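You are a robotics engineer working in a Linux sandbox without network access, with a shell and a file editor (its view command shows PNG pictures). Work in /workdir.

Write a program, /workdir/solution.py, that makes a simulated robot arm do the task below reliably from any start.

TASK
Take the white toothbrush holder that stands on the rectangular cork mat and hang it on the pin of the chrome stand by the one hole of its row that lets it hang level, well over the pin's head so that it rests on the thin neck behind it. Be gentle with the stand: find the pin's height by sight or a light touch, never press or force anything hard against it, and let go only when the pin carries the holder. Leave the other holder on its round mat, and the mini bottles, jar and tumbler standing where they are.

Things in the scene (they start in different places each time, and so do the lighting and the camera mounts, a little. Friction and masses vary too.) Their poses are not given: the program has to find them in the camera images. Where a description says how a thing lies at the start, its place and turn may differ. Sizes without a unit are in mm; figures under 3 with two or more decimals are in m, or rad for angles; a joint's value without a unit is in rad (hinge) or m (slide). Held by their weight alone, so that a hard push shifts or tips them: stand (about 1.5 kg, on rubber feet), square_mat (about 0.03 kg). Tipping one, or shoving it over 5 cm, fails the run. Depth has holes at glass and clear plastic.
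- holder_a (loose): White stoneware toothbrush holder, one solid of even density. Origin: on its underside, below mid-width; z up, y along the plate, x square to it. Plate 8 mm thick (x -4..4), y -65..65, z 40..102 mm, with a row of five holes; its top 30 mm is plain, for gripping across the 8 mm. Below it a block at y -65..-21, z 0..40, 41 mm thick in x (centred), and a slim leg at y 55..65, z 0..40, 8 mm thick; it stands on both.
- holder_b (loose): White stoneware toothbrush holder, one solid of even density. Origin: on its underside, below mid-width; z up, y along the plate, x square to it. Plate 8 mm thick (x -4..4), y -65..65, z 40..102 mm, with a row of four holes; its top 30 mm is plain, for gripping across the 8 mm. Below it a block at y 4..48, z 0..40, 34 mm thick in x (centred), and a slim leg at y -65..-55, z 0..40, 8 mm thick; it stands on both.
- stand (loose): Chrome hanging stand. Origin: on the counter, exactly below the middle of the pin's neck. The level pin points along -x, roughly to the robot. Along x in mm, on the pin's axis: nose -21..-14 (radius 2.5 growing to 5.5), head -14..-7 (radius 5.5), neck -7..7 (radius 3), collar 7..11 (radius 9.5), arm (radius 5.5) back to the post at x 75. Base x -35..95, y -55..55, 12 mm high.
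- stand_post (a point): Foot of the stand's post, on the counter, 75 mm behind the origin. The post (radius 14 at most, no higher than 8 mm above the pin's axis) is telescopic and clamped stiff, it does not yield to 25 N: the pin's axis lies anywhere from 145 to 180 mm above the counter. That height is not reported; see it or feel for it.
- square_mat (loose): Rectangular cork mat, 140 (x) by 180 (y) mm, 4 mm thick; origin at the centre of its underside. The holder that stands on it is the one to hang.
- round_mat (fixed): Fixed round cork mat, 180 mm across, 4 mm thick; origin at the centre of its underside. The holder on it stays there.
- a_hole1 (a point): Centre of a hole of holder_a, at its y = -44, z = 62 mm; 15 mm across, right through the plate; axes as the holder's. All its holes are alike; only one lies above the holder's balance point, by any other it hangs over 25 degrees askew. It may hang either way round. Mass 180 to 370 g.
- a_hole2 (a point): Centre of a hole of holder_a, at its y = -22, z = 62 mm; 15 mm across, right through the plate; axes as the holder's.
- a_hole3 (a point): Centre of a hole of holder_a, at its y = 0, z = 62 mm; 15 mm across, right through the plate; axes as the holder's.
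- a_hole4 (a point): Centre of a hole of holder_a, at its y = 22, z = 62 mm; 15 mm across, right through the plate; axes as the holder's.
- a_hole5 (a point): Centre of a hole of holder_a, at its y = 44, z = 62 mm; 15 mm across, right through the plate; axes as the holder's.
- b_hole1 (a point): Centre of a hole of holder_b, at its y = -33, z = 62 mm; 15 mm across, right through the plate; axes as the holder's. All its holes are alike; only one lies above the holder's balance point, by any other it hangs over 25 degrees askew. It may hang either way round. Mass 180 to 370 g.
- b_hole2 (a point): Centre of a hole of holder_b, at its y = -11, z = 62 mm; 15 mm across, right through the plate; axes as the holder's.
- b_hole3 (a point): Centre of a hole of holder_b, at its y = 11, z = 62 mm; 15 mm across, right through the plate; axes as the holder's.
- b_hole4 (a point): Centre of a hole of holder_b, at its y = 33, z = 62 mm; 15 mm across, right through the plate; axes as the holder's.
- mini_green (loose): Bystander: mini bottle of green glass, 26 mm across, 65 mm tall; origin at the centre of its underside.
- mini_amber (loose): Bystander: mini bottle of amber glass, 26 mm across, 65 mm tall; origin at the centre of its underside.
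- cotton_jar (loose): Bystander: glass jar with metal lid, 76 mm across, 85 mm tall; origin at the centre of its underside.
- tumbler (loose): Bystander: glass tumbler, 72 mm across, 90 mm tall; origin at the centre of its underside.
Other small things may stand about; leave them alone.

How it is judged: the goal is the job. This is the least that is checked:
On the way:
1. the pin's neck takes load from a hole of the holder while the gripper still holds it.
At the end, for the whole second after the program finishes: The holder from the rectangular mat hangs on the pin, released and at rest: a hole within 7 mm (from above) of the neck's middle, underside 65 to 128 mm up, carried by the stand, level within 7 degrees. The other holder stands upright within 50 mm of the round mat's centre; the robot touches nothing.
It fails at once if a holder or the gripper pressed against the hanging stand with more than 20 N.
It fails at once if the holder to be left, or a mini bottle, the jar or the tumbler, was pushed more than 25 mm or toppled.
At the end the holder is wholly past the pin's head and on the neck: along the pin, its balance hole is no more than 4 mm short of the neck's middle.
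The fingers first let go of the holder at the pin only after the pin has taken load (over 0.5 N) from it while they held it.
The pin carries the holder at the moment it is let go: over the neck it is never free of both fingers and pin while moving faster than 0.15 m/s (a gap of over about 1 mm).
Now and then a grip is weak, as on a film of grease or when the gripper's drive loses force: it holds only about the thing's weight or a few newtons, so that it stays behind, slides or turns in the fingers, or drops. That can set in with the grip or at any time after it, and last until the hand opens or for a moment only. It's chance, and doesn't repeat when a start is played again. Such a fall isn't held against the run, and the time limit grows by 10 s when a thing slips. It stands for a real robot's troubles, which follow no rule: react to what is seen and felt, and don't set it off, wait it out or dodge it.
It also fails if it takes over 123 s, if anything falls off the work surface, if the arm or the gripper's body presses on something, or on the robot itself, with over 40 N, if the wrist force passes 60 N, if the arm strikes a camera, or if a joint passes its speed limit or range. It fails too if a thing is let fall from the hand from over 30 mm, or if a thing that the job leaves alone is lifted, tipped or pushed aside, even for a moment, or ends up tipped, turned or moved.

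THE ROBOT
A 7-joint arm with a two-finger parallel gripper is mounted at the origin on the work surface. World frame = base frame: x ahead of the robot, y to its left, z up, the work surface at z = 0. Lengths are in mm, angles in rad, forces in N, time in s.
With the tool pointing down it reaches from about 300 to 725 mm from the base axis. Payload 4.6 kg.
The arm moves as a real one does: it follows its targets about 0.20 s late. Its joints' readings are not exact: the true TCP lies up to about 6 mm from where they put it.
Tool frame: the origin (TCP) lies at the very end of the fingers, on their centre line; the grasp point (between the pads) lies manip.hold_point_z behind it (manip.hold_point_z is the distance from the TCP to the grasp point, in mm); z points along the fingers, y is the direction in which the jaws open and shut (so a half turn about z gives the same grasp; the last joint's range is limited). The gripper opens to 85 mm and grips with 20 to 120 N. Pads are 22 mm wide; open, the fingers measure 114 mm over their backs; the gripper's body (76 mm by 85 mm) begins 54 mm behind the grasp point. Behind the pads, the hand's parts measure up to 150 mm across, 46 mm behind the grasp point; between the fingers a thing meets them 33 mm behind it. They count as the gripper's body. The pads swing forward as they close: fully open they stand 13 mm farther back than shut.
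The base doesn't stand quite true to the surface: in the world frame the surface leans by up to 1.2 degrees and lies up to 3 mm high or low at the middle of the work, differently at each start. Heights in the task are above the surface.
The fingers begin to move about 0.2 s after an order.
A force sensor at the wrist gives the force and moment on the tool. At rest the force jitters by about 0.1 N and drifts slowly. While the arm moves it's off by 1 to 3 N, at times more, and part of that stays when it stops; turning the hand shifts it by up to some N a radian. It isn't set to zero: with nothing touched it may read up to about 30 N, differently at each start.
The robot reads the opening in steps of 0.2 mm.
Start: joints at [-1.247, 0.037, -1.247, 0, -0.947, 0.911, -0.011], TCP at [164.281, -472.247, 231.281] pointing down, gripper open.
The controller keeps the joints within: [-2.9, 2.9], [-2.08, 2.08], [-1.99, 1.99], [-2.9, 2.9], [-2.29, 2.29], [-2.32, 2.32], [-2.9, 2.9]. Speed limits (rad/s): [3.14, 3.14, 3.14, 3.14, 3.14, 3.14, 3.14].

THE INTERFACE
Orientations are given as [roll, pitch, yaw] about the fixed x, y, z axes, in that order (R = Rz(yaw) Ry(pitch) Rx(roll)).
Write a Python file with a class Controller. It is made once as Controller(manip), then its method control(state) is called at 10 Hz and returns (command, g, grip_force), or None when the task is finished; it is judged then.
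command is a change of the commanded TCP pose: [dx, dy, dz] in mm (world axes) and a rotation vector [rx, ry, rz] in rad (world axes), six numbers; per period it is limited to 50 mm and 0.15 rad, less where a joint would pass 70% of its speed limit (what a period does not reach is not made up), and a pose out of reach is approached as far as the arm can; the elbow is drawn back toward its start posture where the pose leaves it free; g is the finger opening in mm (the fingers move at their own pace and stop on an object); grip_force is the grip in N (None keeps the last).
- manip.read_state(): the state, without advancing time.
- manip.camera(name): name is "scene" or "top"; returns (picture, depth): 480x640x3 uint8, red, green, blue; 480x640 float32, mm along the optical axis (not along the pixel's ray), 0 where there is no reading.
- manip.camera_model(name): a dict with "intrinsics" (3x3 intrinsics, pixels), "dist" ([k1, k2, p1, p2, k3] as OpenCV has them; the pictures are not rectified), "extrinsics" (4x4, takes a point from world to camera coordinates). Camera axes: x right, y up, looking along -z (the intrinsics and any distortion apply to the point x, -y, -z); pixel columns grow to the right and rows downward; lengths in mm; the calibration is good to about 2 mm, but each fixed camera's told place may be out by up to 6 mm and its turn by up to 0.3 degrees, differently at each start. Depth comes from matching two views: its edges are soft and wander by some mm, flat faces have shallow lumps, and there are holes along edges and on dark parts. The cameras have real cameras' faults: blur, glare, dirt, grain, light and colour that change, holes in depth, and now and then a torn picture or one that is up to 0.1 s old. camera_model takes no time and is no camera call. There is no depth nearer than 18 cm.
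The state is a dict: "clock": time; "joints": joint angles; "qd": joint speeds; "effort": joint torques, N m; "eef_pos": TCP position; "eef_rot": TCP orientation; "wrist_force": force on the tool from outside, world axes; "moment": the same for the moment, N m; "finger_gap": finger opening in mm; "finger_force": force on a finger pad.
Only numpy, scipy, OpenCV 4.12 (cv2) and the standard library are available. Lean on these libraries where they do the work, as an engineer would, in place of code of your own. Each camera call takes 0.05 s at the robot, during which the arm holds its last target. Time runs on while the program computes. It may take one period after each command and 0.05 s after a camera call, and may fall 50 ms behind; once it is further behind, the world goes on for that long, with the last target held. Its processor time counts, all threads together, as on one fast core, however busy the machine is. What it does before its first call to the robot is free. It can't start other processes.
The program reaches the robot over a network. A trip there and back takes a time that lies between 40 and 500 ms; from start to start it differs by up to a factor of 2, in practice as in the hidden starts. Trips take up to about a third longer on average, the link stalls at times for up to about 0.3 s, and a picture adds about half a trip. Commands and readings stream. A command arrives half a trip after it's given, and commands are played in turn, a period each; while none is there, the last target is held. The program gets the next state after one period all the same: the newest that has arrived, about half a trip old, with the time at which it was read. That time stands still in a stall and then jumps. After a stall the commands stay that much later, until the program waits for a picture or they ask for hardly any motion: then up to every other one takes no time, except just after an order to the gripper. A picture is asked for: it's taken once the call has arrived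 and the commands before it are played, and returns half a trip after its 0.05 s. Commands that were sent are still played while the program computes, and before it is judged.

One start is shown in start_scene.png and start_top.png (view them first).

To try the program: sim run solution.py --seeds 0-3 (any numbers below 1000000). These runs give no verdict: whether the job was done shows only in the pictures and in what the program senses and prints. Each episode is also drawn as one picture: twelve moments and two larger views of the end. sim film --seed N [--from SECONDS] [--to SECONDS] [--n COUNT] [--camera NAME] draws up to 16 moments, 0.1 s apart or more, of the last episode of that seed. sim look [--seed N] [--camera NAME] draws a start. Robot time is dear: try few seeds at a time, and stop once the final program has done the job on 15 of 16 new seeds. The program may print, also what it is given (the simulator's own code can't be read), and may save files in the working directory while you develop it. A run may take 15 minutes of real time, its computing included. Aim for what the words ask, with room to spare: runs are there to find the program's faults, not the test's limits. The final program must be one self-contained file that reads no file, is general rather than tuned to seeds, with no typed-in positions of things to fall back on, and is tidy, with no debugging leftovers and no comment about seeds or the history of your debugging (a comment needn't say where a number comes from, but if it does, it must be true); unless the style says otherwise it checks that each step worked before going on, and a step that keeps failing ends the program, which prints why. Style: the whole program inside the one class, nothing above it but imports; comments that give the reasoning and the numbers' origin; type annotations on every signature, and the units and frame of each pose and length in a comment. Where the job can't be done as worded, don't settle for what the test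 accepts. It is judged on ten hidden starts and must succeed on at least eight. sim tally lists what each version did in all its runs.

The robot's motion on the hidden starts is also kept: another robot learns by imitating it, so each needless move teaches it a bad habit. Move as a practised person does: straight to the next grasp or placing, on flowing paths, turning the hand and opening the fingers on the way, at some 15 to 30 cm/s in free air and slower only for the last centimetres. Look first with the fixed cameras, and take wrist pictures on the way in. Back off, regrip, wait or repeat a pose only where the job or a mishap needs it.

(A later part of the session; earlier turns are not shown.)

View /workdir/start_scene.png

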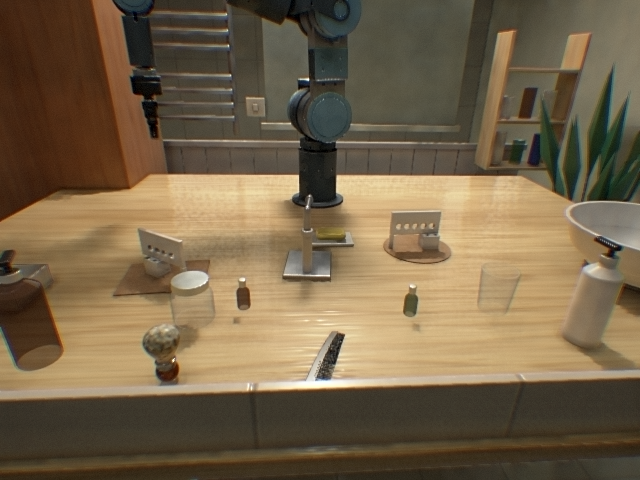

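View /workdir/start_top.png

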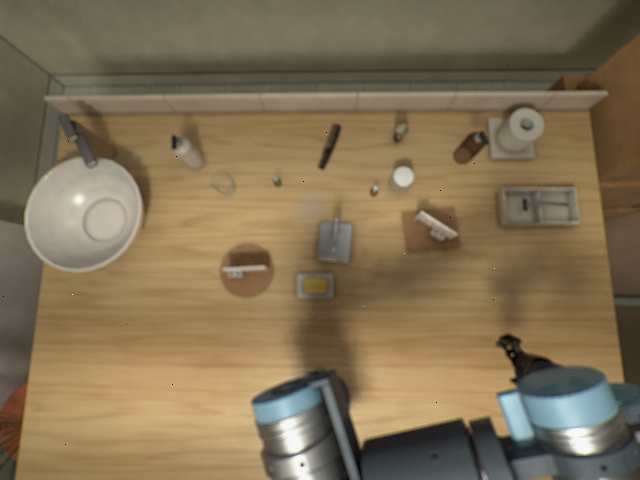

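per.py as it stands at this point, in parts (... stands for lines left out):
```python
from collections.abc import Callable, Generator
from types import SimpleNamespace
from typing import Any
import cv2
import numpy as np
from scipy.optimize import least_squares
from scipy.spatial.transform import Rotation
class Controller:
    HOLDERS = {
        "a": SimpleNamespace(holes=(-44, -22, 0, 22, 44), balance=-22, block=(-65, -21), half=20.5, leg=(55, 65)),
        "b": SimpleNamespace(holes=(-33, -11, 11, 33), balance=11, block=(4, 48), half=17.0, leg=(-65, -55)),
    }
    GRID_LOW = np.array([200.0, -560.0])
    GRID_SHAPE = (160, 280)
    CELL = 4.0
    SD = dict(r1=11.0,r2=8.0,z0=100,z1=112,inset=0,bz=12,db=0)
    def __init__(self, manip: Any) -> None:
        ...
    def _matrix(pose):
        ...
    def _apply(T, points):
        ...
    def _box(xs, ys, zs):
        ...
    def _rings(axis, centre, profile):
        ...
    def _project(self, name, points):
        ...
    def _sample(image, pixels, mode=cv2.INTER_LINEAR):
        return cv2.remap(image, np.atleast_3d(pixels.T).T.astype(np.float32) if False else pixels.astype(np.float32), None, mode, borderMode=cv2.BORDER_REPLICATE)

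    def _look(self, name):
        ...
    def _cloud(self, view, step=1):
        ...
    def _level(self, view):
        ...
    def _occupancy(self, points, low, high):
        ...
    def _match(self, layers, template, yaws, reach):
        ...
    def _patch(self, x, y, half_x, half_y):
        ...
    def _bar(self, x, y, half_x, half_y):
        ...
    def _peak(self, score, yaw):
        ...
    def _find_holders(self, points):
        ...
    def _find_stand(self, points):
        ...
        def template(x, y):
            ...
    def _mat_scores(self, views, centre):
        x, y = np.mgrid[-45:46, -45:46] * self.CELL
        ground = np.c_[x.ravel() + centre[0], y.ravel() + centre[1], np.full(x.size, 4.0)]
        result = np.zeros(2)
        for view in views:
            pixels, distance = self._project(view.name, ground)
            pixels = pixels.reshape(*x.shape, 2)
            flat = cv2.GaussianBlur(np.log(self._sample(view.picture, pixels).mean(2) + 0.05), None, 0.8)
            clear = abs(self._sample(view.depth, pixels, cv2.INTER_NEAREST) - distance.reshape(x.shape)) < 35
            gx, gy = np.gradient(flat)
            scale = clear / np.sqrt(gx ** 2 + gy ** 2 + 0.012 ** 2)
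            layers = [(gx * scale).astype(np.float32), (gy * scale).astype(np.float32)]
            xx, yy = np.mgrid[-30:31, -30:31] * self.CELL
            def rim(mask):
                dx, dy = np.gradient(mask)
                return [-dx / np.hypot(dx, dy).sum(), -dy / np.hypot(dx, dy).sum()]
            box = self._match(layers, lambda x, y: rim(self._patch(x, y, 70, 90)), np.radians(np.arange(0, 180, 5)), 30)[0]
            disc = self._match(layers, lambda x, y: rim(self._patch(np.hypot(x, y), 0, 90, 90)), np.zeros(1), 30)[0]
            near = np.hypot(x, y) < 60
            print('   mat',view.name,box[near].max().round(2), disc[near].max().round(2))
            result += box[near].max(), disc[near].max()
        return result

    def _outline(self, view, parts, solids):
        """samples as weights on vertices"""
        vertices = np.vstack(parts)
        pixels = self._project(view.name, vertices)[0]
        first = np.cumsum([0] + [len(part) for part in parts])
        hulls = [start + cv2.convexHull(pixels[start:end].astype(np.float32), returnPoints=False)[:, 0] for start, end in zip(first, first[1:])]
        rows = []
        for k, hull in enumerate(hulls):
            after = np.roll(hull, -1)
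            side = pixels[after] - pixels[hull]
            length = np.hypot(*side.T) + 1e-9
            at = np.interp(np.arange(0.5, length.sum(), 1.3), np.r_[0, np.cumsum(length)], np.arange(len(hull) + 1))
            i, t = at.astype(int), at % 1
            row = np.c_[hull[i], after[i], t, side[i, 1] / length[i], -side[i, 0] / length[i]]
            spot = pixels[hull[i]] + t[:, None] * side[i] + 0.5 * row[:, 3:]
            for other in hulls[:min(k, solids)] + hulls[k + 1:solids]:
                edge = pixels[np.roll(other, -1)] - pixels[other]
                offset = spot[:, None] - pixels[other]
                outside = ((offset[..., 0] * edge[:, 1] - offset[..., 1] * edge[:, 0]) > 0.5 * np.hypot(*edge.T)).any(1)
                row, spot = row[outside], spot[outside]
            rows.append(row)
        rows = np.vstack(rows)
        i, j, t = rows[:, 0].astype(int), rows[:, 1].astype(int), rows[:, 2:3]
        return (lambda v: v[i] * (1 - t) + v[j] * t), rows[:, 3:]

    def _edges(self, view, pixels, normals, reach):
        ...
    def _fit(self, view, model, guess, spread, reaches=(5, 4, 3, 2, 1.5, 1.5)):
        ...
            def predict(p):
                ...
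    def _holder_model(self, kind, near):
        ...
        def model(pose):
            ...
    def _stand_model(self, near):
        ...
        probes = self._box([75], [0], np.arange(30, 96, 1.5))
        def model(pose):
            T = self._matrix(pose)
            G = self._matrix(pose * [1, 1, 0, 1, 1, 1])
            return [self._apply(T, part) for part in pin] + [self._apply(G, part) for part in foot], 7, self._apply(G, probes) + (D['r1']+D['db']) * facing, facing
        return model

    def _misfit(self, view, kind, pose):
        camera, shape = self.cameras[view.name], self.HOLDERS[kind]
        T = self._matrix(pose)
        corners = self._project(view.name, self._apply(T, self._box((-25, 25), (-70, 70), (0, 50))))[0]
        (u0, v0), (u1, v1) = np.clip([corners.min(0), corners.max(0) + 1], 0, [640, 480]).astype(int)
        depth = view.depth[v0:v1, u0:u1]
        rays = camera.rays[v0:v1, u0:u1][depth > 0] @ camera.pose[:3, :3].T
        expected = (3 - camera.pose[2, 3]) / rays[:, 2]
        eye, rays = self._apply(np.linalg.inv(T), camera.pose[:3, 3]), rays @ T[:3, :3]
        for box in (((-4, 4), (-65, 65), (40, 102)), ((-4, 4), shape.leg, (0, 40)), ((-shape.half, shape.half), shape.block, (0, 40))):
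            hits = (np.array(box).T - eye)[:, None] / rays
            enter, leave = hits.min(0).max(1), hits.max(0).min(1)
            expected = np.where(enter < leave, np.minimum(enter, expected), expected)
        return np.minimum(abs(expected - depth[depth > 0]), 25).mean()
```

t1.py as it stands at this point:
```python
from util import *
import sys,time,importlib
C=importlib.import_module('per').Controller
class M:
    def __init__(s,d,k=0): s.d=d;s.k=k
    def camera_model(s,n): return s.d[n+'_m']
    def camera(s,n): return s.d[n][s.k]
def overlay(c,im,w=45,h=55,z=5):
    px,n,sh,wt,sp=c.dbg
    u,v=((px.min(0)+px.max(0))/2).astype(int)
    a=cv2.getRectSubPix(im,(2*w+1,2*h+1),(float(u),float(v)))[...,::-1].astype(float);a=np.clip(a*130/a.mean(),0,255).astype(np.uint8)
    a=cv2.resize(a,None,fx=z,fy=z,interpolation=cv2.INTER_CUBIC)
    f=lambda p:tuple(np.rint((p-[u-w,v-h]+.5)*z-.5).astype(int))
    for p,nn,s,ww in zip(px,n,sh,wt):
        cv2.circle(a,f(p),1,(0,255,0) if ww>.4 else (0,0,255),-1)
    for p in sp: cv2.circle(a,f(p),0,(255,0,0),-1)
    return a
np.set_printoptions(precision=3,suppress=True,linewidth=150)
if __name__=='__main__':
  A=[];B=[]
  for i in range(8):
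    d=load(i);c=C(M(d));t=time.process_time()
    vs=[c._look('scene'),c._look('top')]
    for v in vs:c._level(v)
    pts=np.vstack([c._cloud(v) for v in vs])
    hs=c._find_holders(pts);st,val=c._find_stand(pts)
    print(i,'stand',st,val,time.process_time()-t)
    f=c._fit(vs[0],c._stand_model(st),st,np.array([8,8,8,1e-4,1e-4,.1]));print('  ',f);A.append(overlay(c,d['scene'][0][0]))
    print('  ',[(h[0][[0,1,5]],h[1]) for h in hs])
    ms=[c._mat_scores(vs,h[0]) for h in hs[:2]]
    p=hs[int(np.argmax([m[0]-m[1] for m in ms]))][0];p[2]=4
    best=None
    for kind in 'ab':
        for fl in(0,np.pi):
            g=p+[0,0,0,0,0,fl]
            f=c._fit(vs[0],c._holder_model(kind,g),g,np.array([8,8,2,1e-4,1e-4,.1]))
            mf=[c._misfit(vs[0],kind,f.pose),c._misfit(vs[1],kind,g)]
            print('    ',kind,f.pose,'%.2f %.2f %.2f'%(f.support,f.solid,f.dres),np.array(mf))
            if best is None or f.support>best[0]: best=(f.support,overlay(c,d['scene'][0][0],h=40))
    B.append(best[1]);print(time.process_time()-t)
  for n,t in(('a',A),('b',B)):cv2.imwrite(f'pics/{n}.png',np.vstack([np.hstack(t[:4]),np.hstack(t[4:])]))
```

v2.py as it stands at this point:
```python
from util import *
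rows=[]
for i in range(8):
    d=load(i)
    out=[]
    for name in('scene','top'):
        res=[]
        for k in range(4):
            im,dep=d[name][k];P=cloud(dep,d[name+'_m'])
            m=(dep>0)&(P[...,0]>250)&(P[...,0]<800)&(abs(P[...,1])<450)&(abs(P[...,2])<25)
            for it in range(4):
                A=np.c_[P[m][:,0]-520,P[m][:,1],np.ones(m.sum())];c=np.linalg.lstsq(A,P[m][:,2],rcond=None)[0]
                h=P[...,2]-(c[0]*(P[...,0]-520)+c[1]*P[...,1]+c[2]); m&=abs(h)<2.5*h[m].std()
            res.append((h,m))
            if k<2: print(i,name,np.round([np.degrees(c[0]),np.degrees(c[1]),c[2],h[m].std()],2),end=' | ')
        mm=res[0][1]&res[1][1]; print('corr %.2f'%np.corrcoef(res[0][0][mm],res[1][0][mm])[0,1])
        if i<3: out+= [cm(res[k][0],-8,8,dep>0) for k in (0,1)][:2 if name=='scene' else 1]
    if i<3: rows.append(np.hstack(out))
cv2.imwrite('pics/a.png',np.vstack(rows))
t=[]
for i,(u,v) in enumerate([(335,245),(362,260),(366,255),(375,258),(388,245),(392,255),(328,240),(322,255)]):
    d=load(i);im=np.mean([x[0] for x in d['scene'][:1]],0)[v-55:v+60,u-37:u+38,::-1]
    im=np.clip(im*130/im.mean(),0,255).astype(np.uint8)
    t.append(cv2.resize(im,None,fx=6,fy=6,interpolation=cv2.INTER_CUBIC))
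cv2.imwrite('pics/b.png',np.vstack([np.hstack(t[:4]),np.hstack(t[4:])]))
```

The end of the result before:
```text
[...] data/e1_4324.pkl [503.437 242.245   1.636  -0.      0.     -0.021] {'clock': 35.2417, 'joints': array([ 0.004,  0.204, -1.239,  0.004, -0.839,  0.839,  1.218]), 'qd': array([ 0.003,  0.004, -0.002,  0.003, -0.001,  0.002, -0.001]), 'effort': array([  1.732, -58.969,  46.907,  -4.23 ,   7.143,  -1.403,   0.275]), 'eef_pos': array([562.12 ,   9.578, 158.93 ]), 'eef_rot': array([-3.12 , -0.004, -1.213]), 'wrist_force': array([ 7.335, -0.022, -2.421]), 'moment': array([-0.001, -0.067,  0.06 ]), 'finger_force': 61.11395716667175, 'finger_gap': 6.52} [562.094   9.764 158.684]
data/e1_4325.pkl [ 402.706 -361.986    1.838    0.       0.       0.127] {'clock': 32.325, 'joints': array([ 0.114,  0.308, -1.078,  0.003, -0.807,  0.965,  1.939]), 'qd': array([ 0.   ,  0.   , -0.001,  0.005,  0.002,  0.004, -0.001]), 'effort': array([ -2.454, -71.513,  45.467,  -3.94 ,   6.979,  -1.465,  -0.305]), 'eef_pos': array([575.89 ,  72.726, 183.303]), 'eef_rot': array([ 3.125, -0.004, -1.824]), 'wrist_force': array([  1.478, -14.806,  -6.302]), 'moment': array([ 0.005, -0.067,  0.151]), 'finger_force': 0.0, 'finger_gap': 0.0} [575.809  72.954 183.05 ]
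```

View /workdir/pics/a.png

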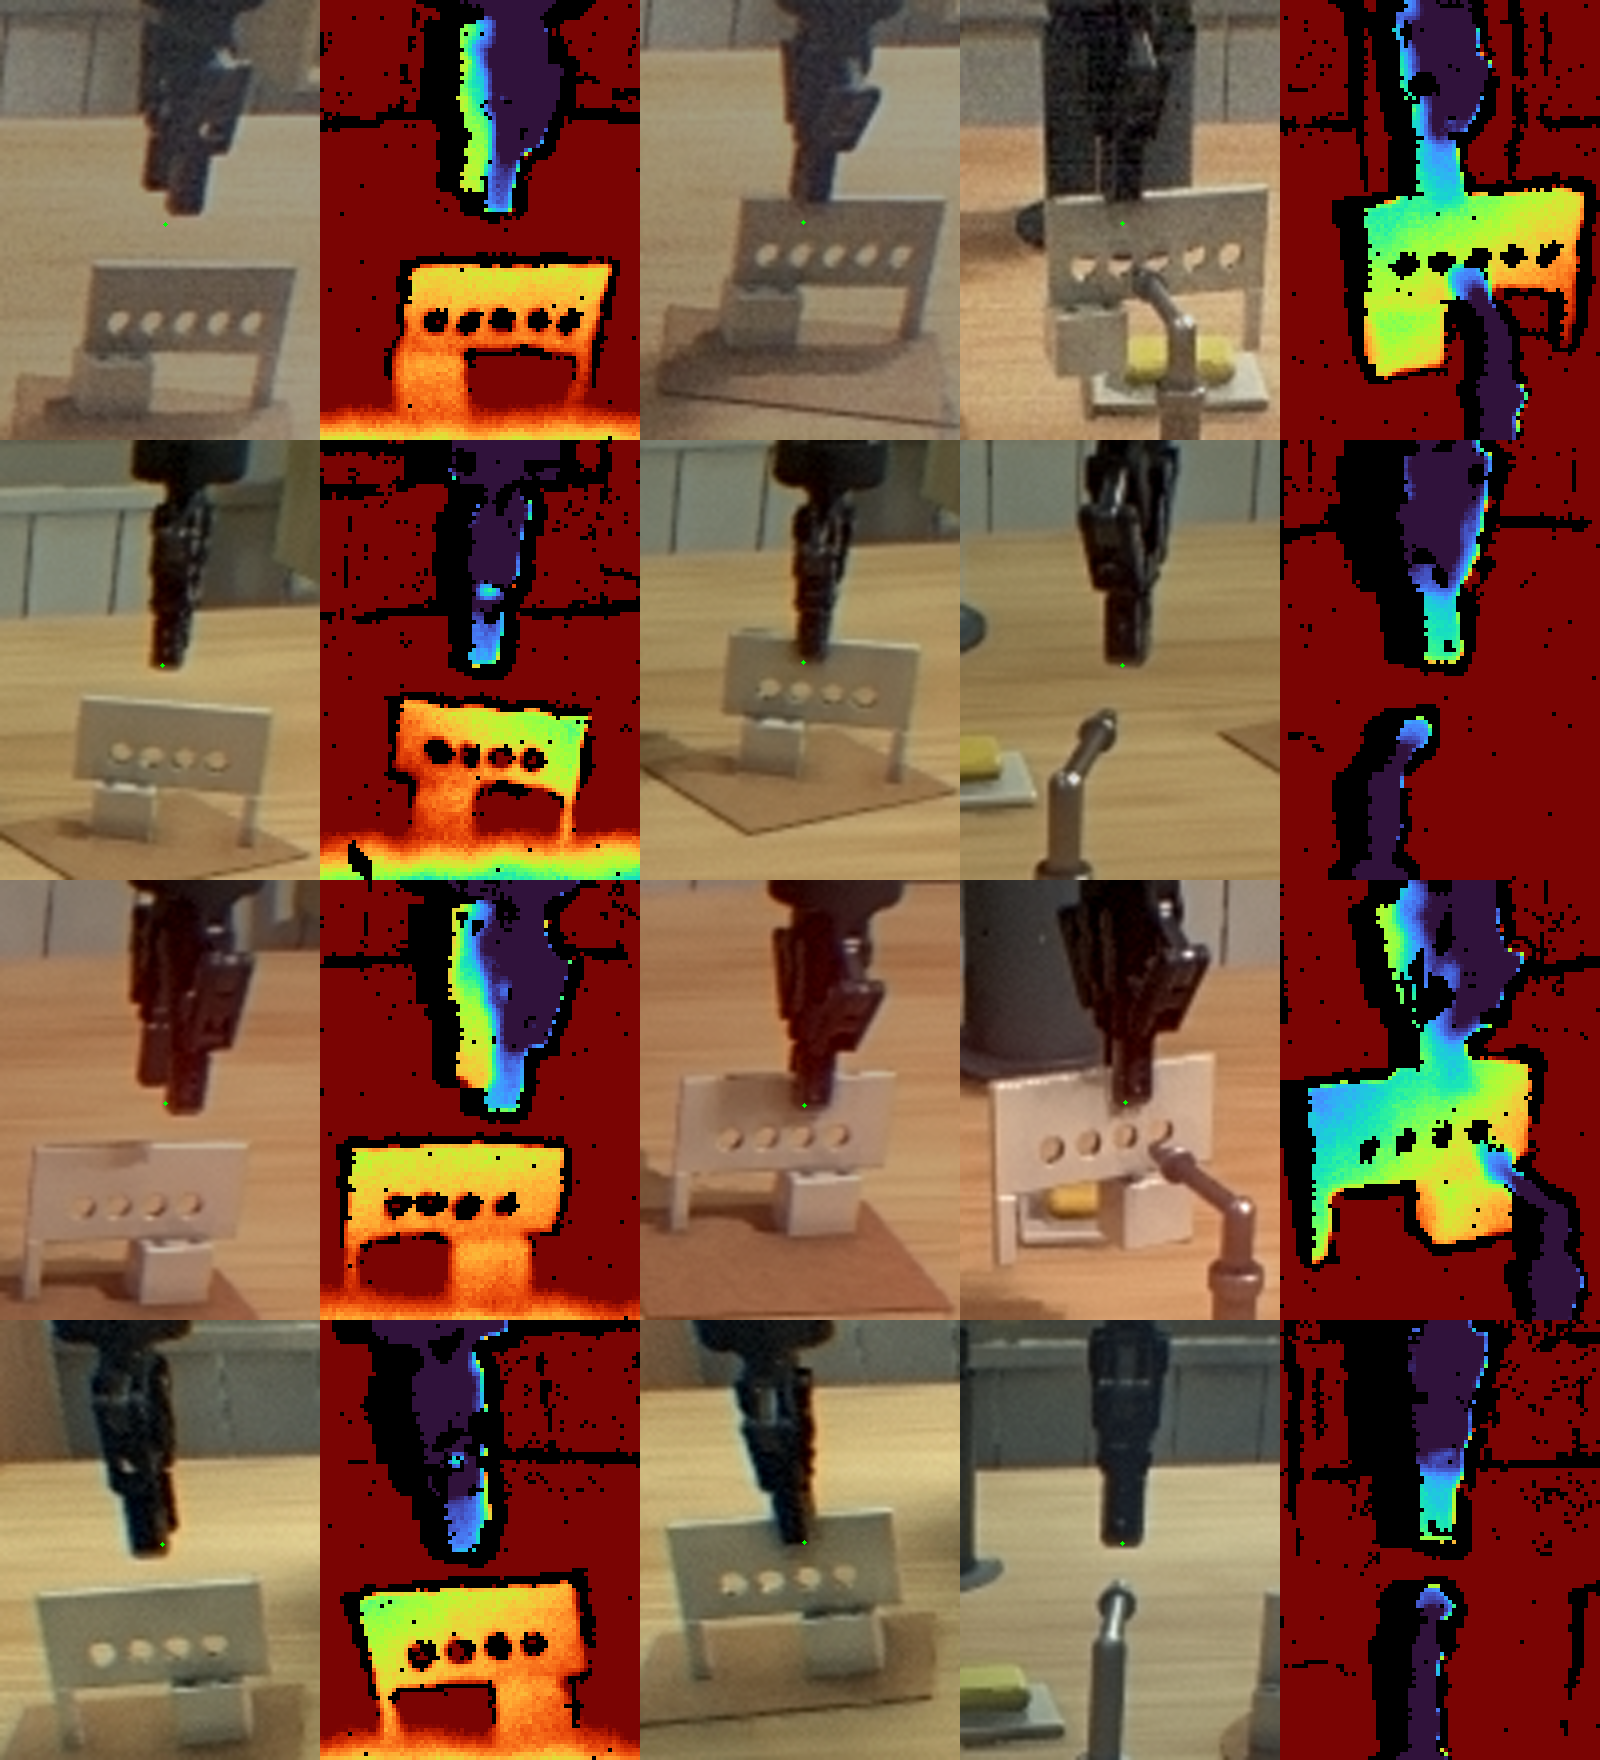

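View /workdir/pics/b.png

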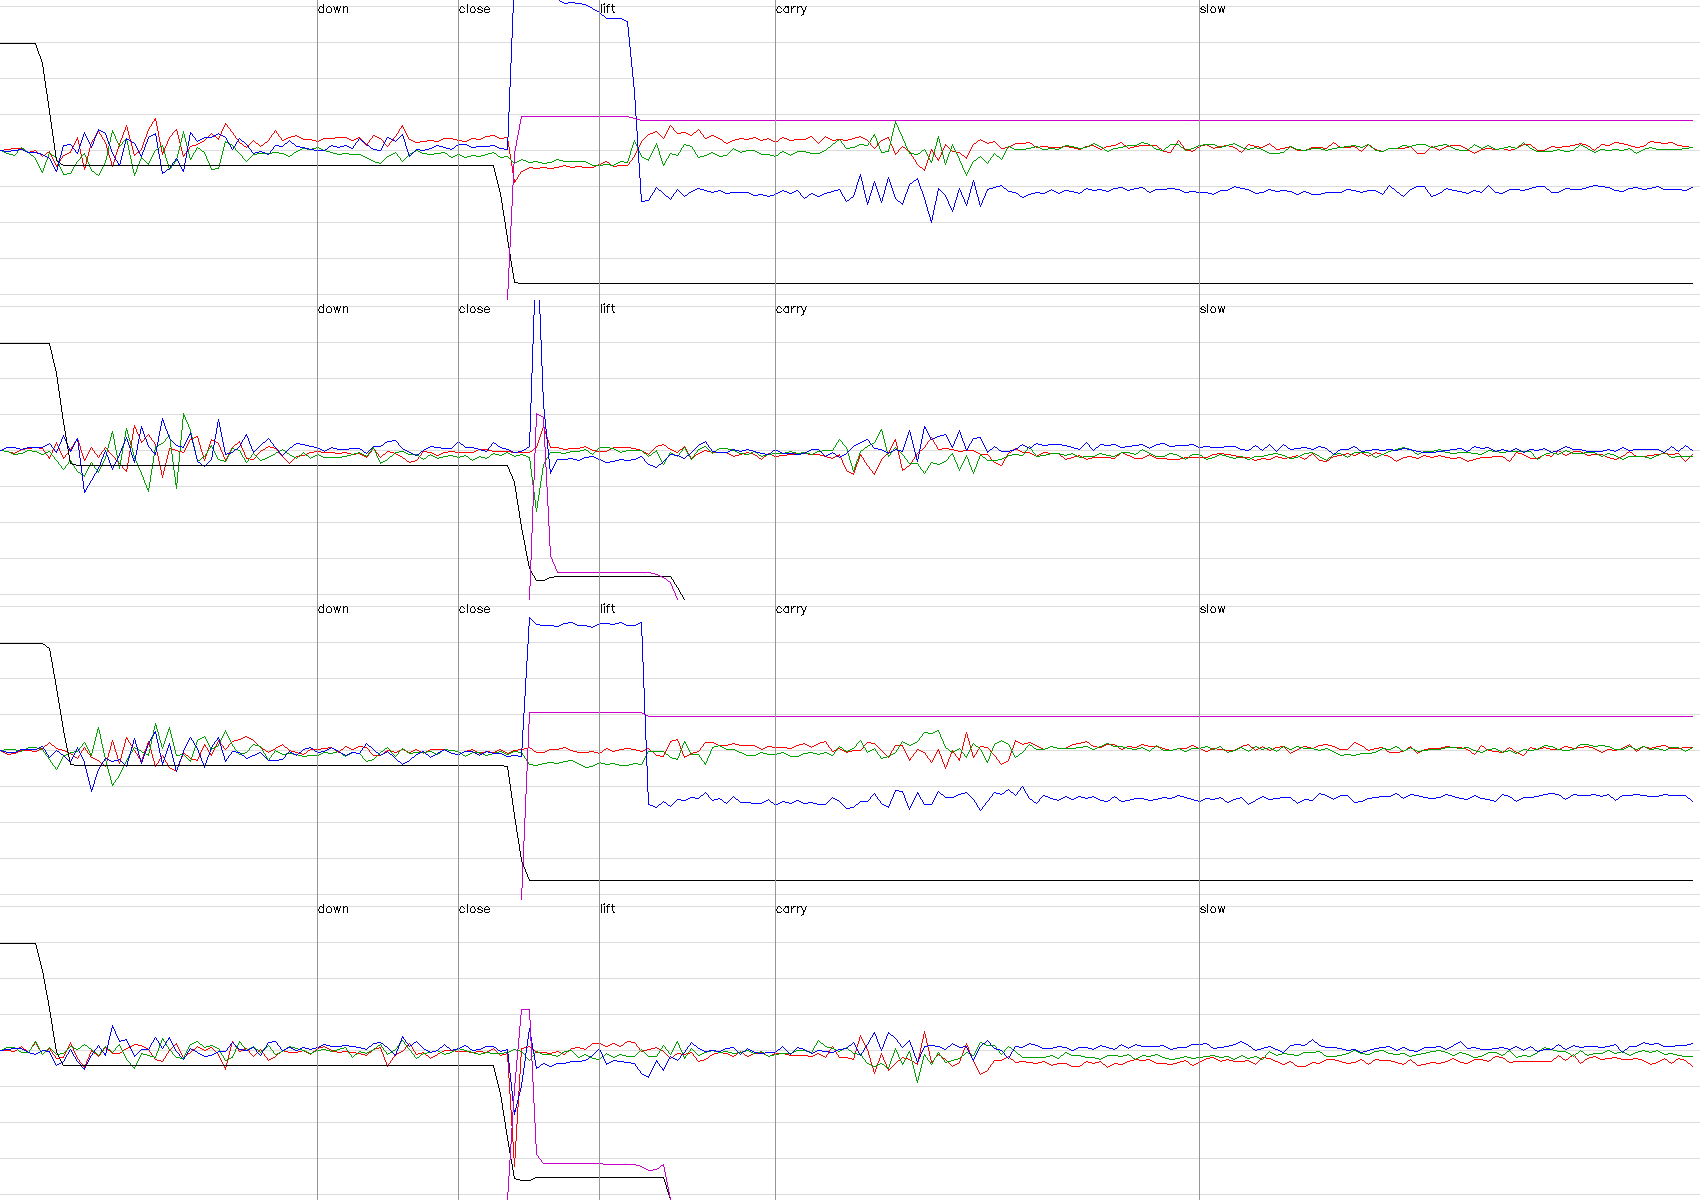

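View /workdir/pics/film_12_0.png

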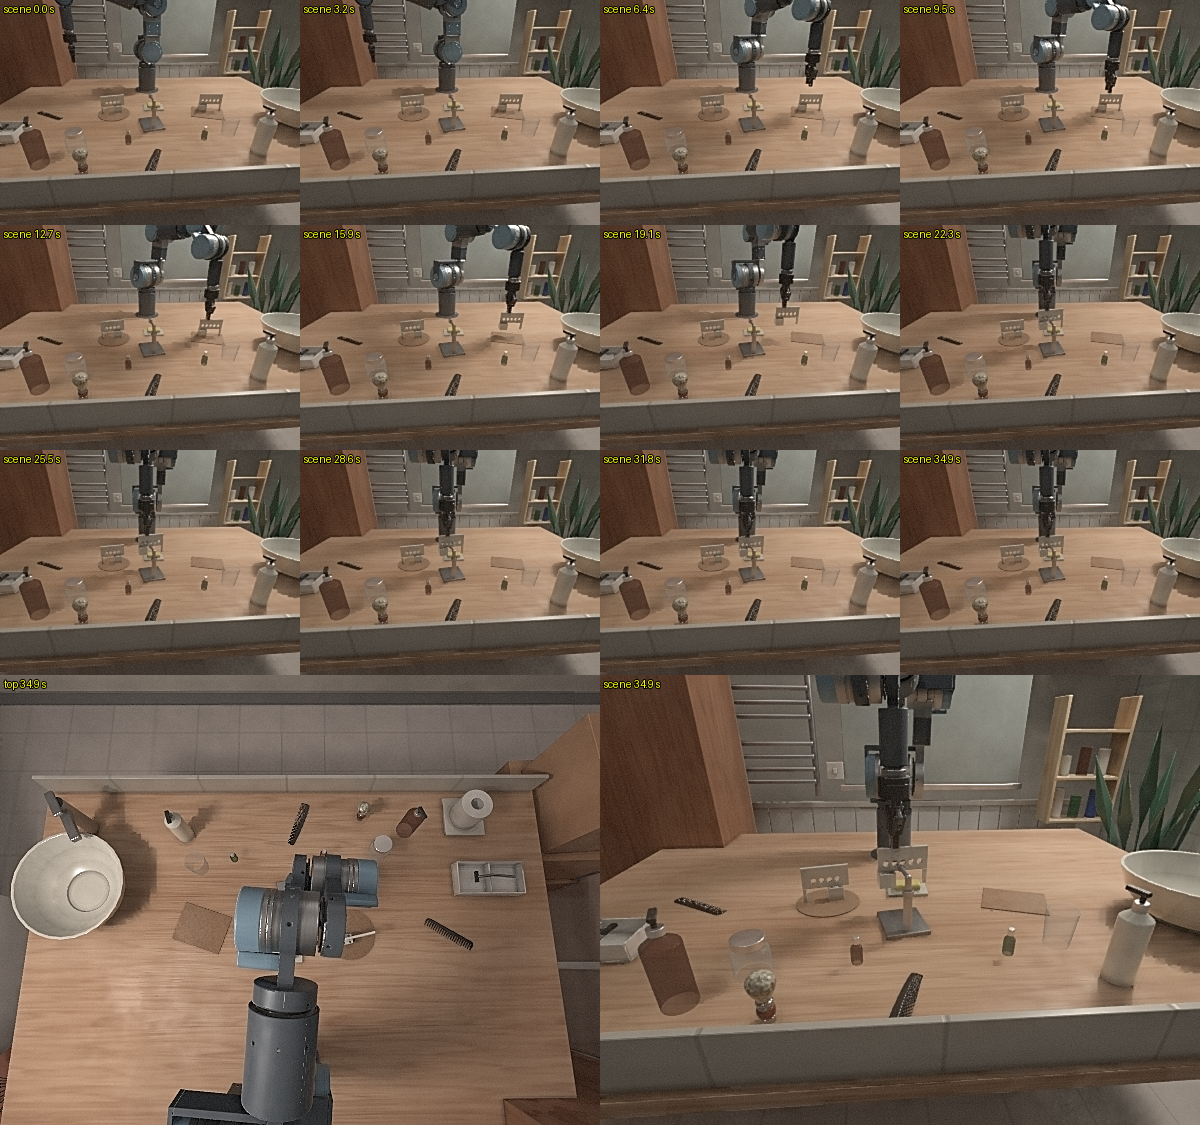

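```bash
cd /workdir; export OMP_NUM_THREADS=1 OPENBLAS_NUM_THREADS=1
python3 - <<'E'
s=open('per.py').read()
a=s.index('    def _outline'); b=s.index('    def _misfit')
new='''    def _outline(self, view, body):
        pixels = self._project(view.name, np.vstack(body.parts))[0]
        first = np.cumsum([0] + [len(part) for part in body.parts])
        hulls = [start + cv2.convexHull(pixels[start:end].astype(np.float32), returnPoints=False)[:, 0] for start, end in zip(first, first[1:])]
        rows = []
        for k, hull in enumerate(hulls):
            after = np.roll(hull, -1)
            side = pixels[after] - pixels[hull]
            length = np.hypot(*side.T) + 1e-9
            at = np.interp(np.arange(0.5, length.sum(), 1.3), np.r_[0, np.cumsum(length)], np.arange(len(hull) + 1))
            i, t = at.astype(int), at % 1
            row = np.c_[hull[i], after[i], t, side[i, 1] / length[i], -side[i, 0] / length[i], np.full(len(i), body.weights[k])]
            spot = pixels[hull[i]] + t[:, None] * side[i] + 0.5 * row[:, 3:5]
            for other in hulls[:min(k, body.solids)] + hulls[k + 1:body.solids]:
                edge = pixels[np.roll(other, -1)] - pixels[other]
                offset = spot[:, None] - pixels[other]
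                outside = ((offset[..., 0] * edge[:, 1] - offset[..., 1] * edge[:, 0]) > 0.4 * np.hypot(*edge.T)).any(1)
                row, spot = row[outside], spot[outside]
            rows.append(row)
        rows = np.vstack(rows)
        blend = np.zeros((len(rows), len(pixels)))
        blend[np.arange(len(rows)), rows[:, 0].astype(int)] = 1 - rows[:, 2]
        blend[np.arange(len(rows)), rows[:, 1].astype(int)] = rows[:, 2]
        return blend, rows[:, 3:5] * np.sign(rows[:, 5:]), abs(rows[:, 5])

    def _edges(self, view, pixels, normals, reach):
        steps = np.arange(-reach - 0.5, reach + 0.51, 0.25)
        line = pixels[:, None] + steps[:, None] * normals[:, None]
        tangent = normals[:, None, ::-1] * [1, -1]
        profile = sum(self._sample(view.picture, line + k * tangent, cv2.INTER_CUBIC) for k in (-0.5, 0.5)) / 2
        strength = np.linalg.norm(profile[:, 4:] - profile[:, :-4], axis=2)
        steps = steps[2:-2]
        peak = np.pad((strength[:, 1:-1] >= strength[:, 2:]) & (strength[:, 1:-1] >= strength[:, :-2]), ((0, 0), (1, 1)))
        best = (peak * strength * np.exp(-0.7 * (steps / reach) ** 2)).argmax(1)
        rows = np.arange(len(best))
        a, b, c = (strength[rows, np.clip(best + k, 0, len(steps) - 1)] for k in (-1, 0, 1))
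        shift = steps[best] + 0.125 * np.clip((a - c) / np.minimum(a - 2 * b + c, -1e-9), -1, 1)
        b = b * peak[rows, best]
        return shift, b / np.hypot(b, 0.07)

    def _shift(self, view, model, guess, reach):
        body = model(guess)
        blend, normals, _ = self._outline(view, body)
        pixels, distance = self._project(view.name, blend @ np.vstack(body.parts))
        shifts = np.mgrid[-reach:reach + 1, -reach:reach + 1].reshape(2, -1).T
        outer, inner = (self._sample(view.picture, pixels + shifts[:, None] + k * normals) for k in (0.8, -0.8))
        contrast = (outer - inner).mean(2) if body.dark else np.linalg.norm(outer - inner, axis=2)
        best = shifts[np.tanh(contrast / 0.25).mean(1).argmax()]
        camera = self.cameras[view.name]
        return guess + np.r_[camera.pose[:3, :2] @ best * distance.mean() / camera.K[0, 0], 0, 0, 0]

    def _fit(self, view, model, guess, spread, search=0):
        camera = self.cameras[view.name]
        pose = self._shift(view, model, guess, search) if search else guess
        for reach in (3.5, 3, 2.5, 2, 1.5, 1.5):
            body = model(pose)
            blend, normals, trust = self._outline(view, body)
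            points = blend @ np.vstack(body.parts)
            pixels, distance = self._project(view.name, points)
            wall = np.maximum(((self._project(view.name, points + body.wall)[0] - pixels) * normals).sum(1), 0)
            shift, clarity = self._edges(view, pixels + 0.3 * wall[:, None] * normals, normals, reach)
            seen = self._sample(view.depth, pixels[None], cv2.INTER_NEAREST)[0]
            visible = (seen == 0) | (seen > distance - 30)
            spots, distance = self._project(view.name, body.probes)
            spots = np.rint(spots)[None]
            seen = self._sample(view.depth, spots, cv2.INTER_NEAREST)[0]
            surface = self._apply(camera.pose, self._sample(camera.rays, spots, cv2.INTER_NEAREST)[0] * seen[:, None])
            valid = abs(seen - distance) < 8 * reach

            def predict(moved):
                return np.r_[((blend @ self._project(view.name, np.vstack(moved.parts))[0]) * normals).sum(1), moved.probes @ body.facing]

            now = predict(body)
            J = np.array([(predict(model(pose + 1e-3 * d)) - now) * 1e3 if d.any() else 0 * now for d in np.diag(spread)]).T
            error = np.r_[shift, (surface - body.probes) @ body.facing]
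            scale = np.r_[np.hypot(0.35 * reach, wall), np.full(len(valid), 2.0 * reach)]
            weight = np.r_[trust * visible * clarity ** 2, valid] / scale ** 2
            prior = (pose - guess) / np.maximum(spread, 1e-9) * (spread > 0)
            step = np.zeros(6)
            for _ in range(8):
                w = weight / (1 + ((J @ step - error) / scale) ** 2)
                step = np.linalg.solve(J.T @ (w[:, None] * J) + 4 * np.eye(6), J.T @ (w * error) - 4 * prior)
            pose = pose + step * spread
        left = J @ step - error
        self.dbg = (pixels, normals, shift, clarity * visible, spots[0][valid])
        return SimpleNamespace(pose=pose, support=np.sum(clarity * visible * np.exp(-(left / scale)[:len(shift)] ** 2)) / max(visible.sum(), 1),
                               solid=np.mean(valid & (abs(left[len(shift):]) < 6)), dres=np.median(left[len(shift):][valid]) if valid.any() else 0)

    def _holder_model(self, kind, near):
        shape = self.HOLDERS[kind]
        side = np.sign(self._apply(np.linalg.inv(self._matrix(near)), self.cameras["scene"].pose[:3, 3])[0])
        face = [4 * side]
        parts = [self._box(face, (-65, 65), (40, 102)), self._box(face, shape.leg, (0, 40)),
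                 self._box([shape.half * side], shape.block, (0, 40))]
        parts += [self._rings(0, [0, y, 62], [(4 * side, 7.5)]) for y in shape.holes]
        probes = self._box(face, [y for y in range(-56, 57, 3) if abs(y - shape.balance) > 20], (77, 82, 87, 92))
        def model(pose):
            T = self._matrix(pose)
            return SimpleNamespace(parts=[self._apply(T, part) for part in parts], weights=[1, 1, 0.5] + [-1] * len(shape.holes), solids=0,
                                   wall=-8 * side * T[:3, 0], probes=self._apply(T, probes), facing=T[:3, 0], dark=False)
        return model

    def _stand_model(self, near):
        post = np.array([75.0, 0, 0])
        dome = [(7.8 * np.sin(a), 7.8 * np.cos(a)) for a in np.linspace(0, 1.4, 4)]
        pin = [self._rings(0, np.zeros(3), profile) for profile in ([(-21, 2.5), (-14, 5.5), (-7, 5.5)], [(7, 9.5), (11, 9.5)], [(11, 5.5), (75, 5.5)])]
        pin.append(self._rings(2, post, [(-75, 7.8)] + dome))
        foot = [self._rings(2, post, [(12, 10.6), (107, 10.6)]), self._rings(2, post, [(107, 13.5), (115, 13.5)]),
                self._box((-34.5, 94.5), (-54.5, 54.5), [11.5])]
        facing = (self.cameras["scene"].pose[:3, 3] - self._apply(self._matrix(near), post)) * [1, 1, 0]
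        facing /= np.linalg.norm(facing)
        probes = self._box([75], [0], np.arange(30, 96, 1.0))
        def model(pose):
            T = self._matrix(pose)
            G = self._matrix(pose * [1, 1, 0, 1, 1, 1])
            return SimpleNamespace(parts=[self._apply(T, part) for part in pin] + [self._apply(G, part) for part in foot],
                                   weights=[3, 3, 2, 1, 1, 0.5, 0.5], solids=6, wall=np.zeros(3), probes=self._apply(G, probes) + 8.5 * facing, facing=facing, dark=False)
        return model

    def _finger_model(self, near, gap):
        side = np.sign(self._apply(np.linalg.inv(self._matrix(near)), self.cameras["scene"].pose[:3, 3])[1])
        tip = -13 * (gap / 85) ** 2.8
        parts = [self._box((-11, 11), (k * gap / 2, k * (gap / 2 + 7)), (tip, tip - 34)) for k in (-1, 1)]
        parts.append(self._box((-25, 25), (-gap / 2 - 15, gap / 2 + 15), (tip - 42, tip - 60)))
        probes = self._box((-4, -2, 0, 2, 4), [side * (gap / 2 + 7)], tip - np.arange(7, 24, 2))
        def model(pose):
            T = self._matrix(pose)
            return SimpleNamespace(parts=[self._apply(T, part) for part in parts], weights=[1, 1, 0], solids=3, wall=np.zeros(3),
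                                   probes=self._apply(T, probes), facing=T[:3, 1], dark=True)
        return model

'''
s=s[:a]+new+s[b:]
s=s.replace("np.atleast_3d(pixels.T).T.astype(np.float32) if False else ","").replace("            print('   mat'","            #print('   mat'")
open('per.py','w').write(s)
E
cat > t3.py <<'E'
from t1 import *
from scipy.spatial.transform import Rotation
rng=np.random.default_rng(0)
SP=np.array([8,8,8,0,0,.1])
class M2:
    def __init__(s,d):s.d=d
    def camera_model(s,n):return s.d['cams'][n]
    def camera(s,n):return s.cur
def view(c,p): c.manip.cur=p[2];return c._look(p[1])
def pose(T): return np.r_[T[:3,3],Rotation.from_matrix(T[:3,:3]).as_euler('xyz')]
rows=[]
for f in sorted(glob.glob('data/e1_*')):
    d=pickle.load(open(f,'rb'));c=C(M2(d));v0=view(c,d['pics'][0]);W=c._level(v0);I=d['info'];print(f);t=[]
    P=[]
    for k in range(10):
        g=I['st']+rng.normal(size=6)*[3,3,2,0,0,.05];P.append(c._fit(v0,c._stand_model(g),g,SP,4).pose[[0,1,2,5]])
    print(' stand',np.mean(P,0),np.std(P,0))
    h=c._fit(v0,c._holder_model(I['kind'],I['h']),I['h'],np.array([8,8,3,0,0,.1]),4);print(' h',h)
    for p in d['pics']:
        if p[1]!='scene' or p[0]=='start':continue
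        v=view(c,p);H=np.linalg.inv(W)@c._matrix(np.r_[p[3]['eef_pos'],p[3]['eef_rot']]);g=pose(H);gap=p[3]['finger_gap']
        r=c._fit(v,c._finger_model(g,gap),g,np.array([7,7,7,0,0,0]),9);print(' ',p[0],'fing',(r.pose-g)[:3],'%.2f %.2f %.2f'%(r.support,r.solid,r.dres))
        if p[0] in('pre','near'):t.append(overlay(c,p[2][0],40,40))
        if p[0]=='closed':
            r=c._fit(v,c._holder_model(I['kind'],I['h']),I['h'],np.array([8,8,3,0,0,.1]),4);print('     holder',r.pose-h.pose,'rel tcp',c._apply(np.linalg.inv(H),r.pose[:3]));rel=np.linalg.inv(H)@c._matrix(r.pose)
        if p[0] in('front','near'):
            if gap>3:
                g=pose(H@rel);r=c._fit(v,c._holder_model(I['kind'],g),g,np.array([4,6,8,.1,.005,.01]),6);print('     holder',r.pose-g,'%.2f %.2f'%(r.support,r.solid))
            if p[0]=='near':t.append(overlay(c,p[2][0],40,40))
            r=c._fit(v,c._stand_model(I['st']),I['st'],SP);print('     stand',r.pose[[0,1,2,5]],'%.2f %.2f %.2f'%(r.support,r.solid,r.dres))
            if p[0]=='near':c.dbg=tuple(x[:110] for x in c.dbg);t.append(overlay(c,p[2][0],40,40))
    rows.append(np.hstack(t))
cv2.imwrite('pics/a.png',np.vstack(rows))
E
python3 t3.py
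```

View /workdir/pics/a.png

```text
data/e1_4322.pkl
 stand [529.4   -14.875 146.508   0.172] [0.03  0.023 0.031 0.   ]
 h namespace(pose=array([413.148, 345.316,   3.146,   0.   ,   0.   ,  -0.073]), support=np.float64(0.709770216340291), solid=np.float64(0.9791666666666666), dres=np.float64(0.03836418843599723))
  pre fing [ 6.413 -1.43  15.68 ] 0.22 0.53 1.20
  down fing [ 7.623 -2.577 16.381] 0.24 0.98 0.70
  closed fing [ 4.362 -0.894  8.955] 0.18 1.00 0.28
     holder [ 1.341 -0.112 -0.423  0.     0.    -0.007] rel tcp [-22.481  -1.674  83.98 ]
  front fing [ 5.268 -2.902 10.718] 0.27 0.53 0.52
     holder [-0.415 -3.262 -1.138 -0.017  0.     0.001] 0.71 1.00
     stand [529.67  -14.739 145.918   0.17 ] 0.56 1.00 0.12
  front fing [ 7.066 -3.101  9.198] 0.24 1.00 0.07
     holder [ 0.072 -3.266 -0.852 -0.016  0.     0.002] 0.71 1.00
     stand [529.803 -14.773 145.615   0.169] 0.57 1.00 -0.16
  near fing [ 6.756 -2.763 17.461] 0.32 1.00 0.36
     holder [-0.354 -3.333 -1.572 -0.01   0.     0.002] 0.68 1.00
     stand [530.335 -15.462 146.644   0.178] 0.57 1.00 -0.15
data/e1_4323.pkl
 stand [650.194  73.468 157.996  -0.4  ] [0.023 0.015 0.027 0.   ]
 h namespace(pose=array([316.89 , 354.269,   3.47 ,   0.   ,   0.   ,   2.708]), support=np.float64(0.6442894429541225), solid=np.float64(0.9895833333333334), dres=np.float64(0.1287864521215908))
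  pre fing [5.41  2.007 6.859] 0.27 0.96 0.81
  down fing [7.281 2.714 5.615] 0.24 0.84 0.20
  closed fing [7.245 0.895 5.135] 0.32 1.00 -0.11
     holder [-0.867  0.687  0.142  0.     0.    -0.004] rel tcp [-11.308   0.697  83.469]
  front fing [6.502 1.261 4.409] 0.25 0.69 0.51
     stand [649.618  73.62  157.743  -0.401] 0.67 1.00 0.26
  front fing [6.778 1.07  4.471] 0.26 1.00 0.31
     stand [649.819  73.609 157.756  -0.402] 0.67 1.00 0.31
  near fing [5.404 1.143 4.485] 0.24 0.84 0.42
     stand [649.319  73.725 157.635  -0.402] 0.66 1.00 0.60
data/e1_4324.pkl
 stand [608.811  28.657 146.671   0.316] [0.034 0.011 0.027 0.   ]
 h namespace(pose=array([502.492, 242.819,   1.863,  -0.   ,   0.   ,  -0.022]), support=np.float64(0.589150094507173), solid=np.float64(1.0), dres=np.float64(-0.10988256238346938))
  pre fing [2.877 1.489 2.625] 0.25 0.98 0.38
  down fing [ 4.165 -0.795  2.812] 0.24 0.98 0.29
  closed fing [ 3.45  -0.503  5.765] 0.24 0.98 0.08
     holder [-0.606 -0.005  1.739  0.     0.    -0.   ] rel tcp [10.291  1.867 82.617]
  front fing [ 5.41  -1.261  5.841] 0.26 0.93 0.18
     holder [ 2.754 -1.575  2.376 -0.003 -0.    -0.001] 0.77 1.00
     stand [609.161  28.695 146.761   0.314] 0.60 1.00 0.45
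  front fing [ 3.701 -0.937  6.337] 0.27 0.91 -0.13
     holder [ 2.041 -1.574  2.194 -0.004 -0.     0.001] 0.79 0.98
     stand [608.848  28.732 146.665   0.314] 0.62 0.97 0.33
  near fing [ 5.379 -1.328  3.495] 0.30 1.00 0.24
     holder [ 2.376 -1.439  2.309 -0.     0.    -0.002] 0.79 1.00
     stand [608.559  28.743 146.535   0.314] 0.63 0.98 0.41
data/e1_4325.pkl
 stand [616.814  61.786 168.852  -0.252] [0.036 0.044 0.127 0.001]
 h namespace(pose=array([ 402.871, -361.729,    2.169,    0.   ,    0.   ,    0.128]), support=np.float64(0.6302934032210269), solid=np.float64(0.9895833333333334), dres=np.float64(-0.2773254295022024))
  pre fing [ 9.149 -2.148  2.333] 0.21 0.96 0.48
  down fing [8.496 1.779 6.621] 0.20 0.89 0.15
  closed fing [7.82  1.592 5.663] 0.23 0.91 0.03
     holder [ 3.787 -0.042  0.19   0.     0.     0.003] rel tcp [11.095 -4.055 83.585]
  front fing [ 8.695 -2.941  3.178] 0.36 0.87 0.52
     stand [617.035  61.772 169.129  -0.253] 0.72 1.00 -0.85
  front fing [ 8.812 -3.066  3.421] 0.35 0.89 0.36
     stand [616.775  61.756 168.986  -0.252] 0.75 1.00 -0.68
  near fing [ 7.889 -2.705  2.79 ] 0.36 0.73 0.66
     stand [617.292  61.693 169.102  -0.252] 0.71 0.77 -1.50
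```

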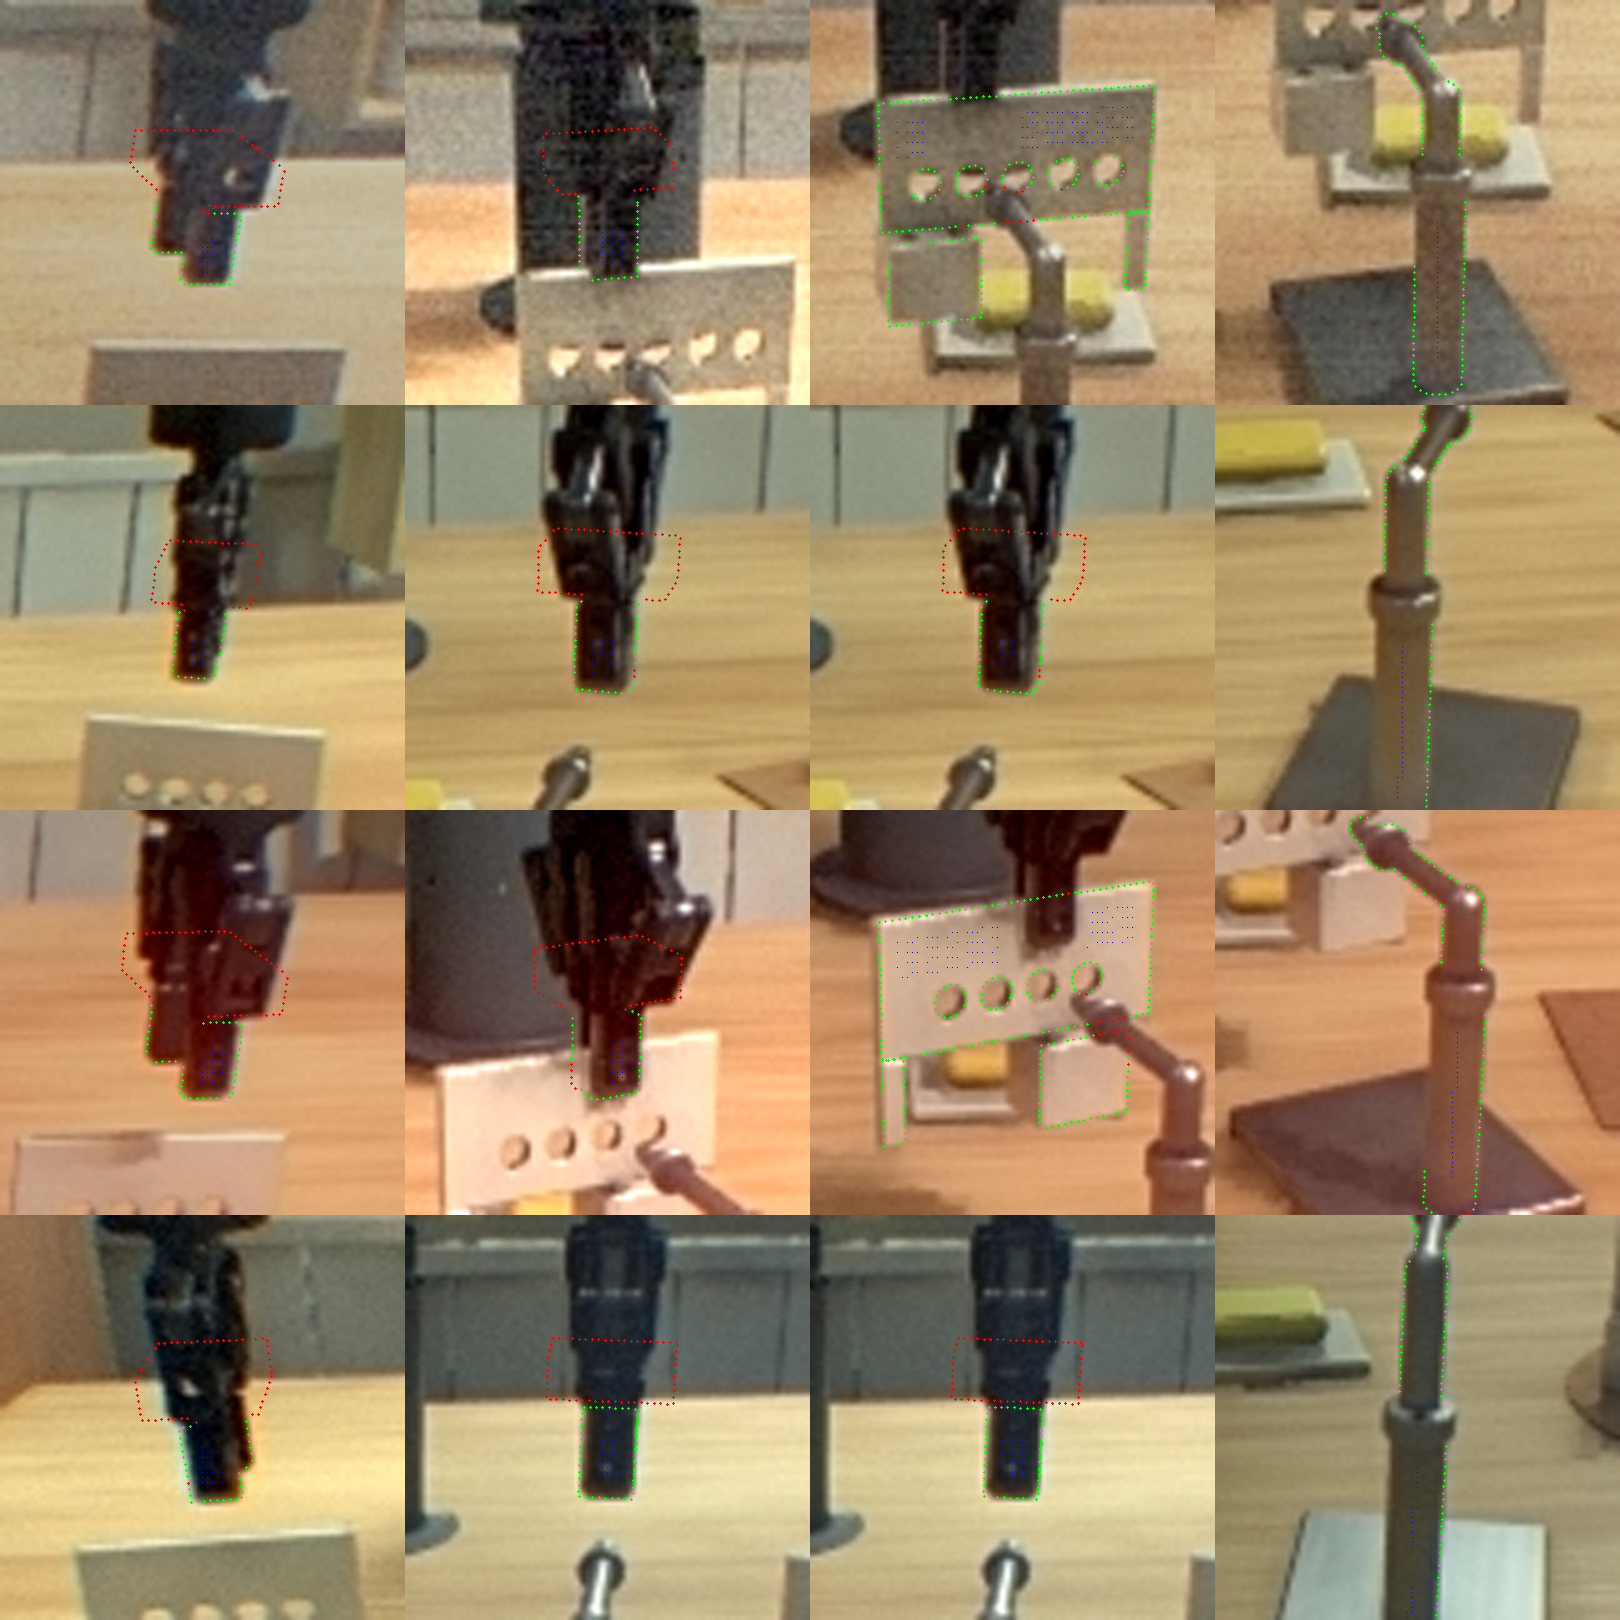

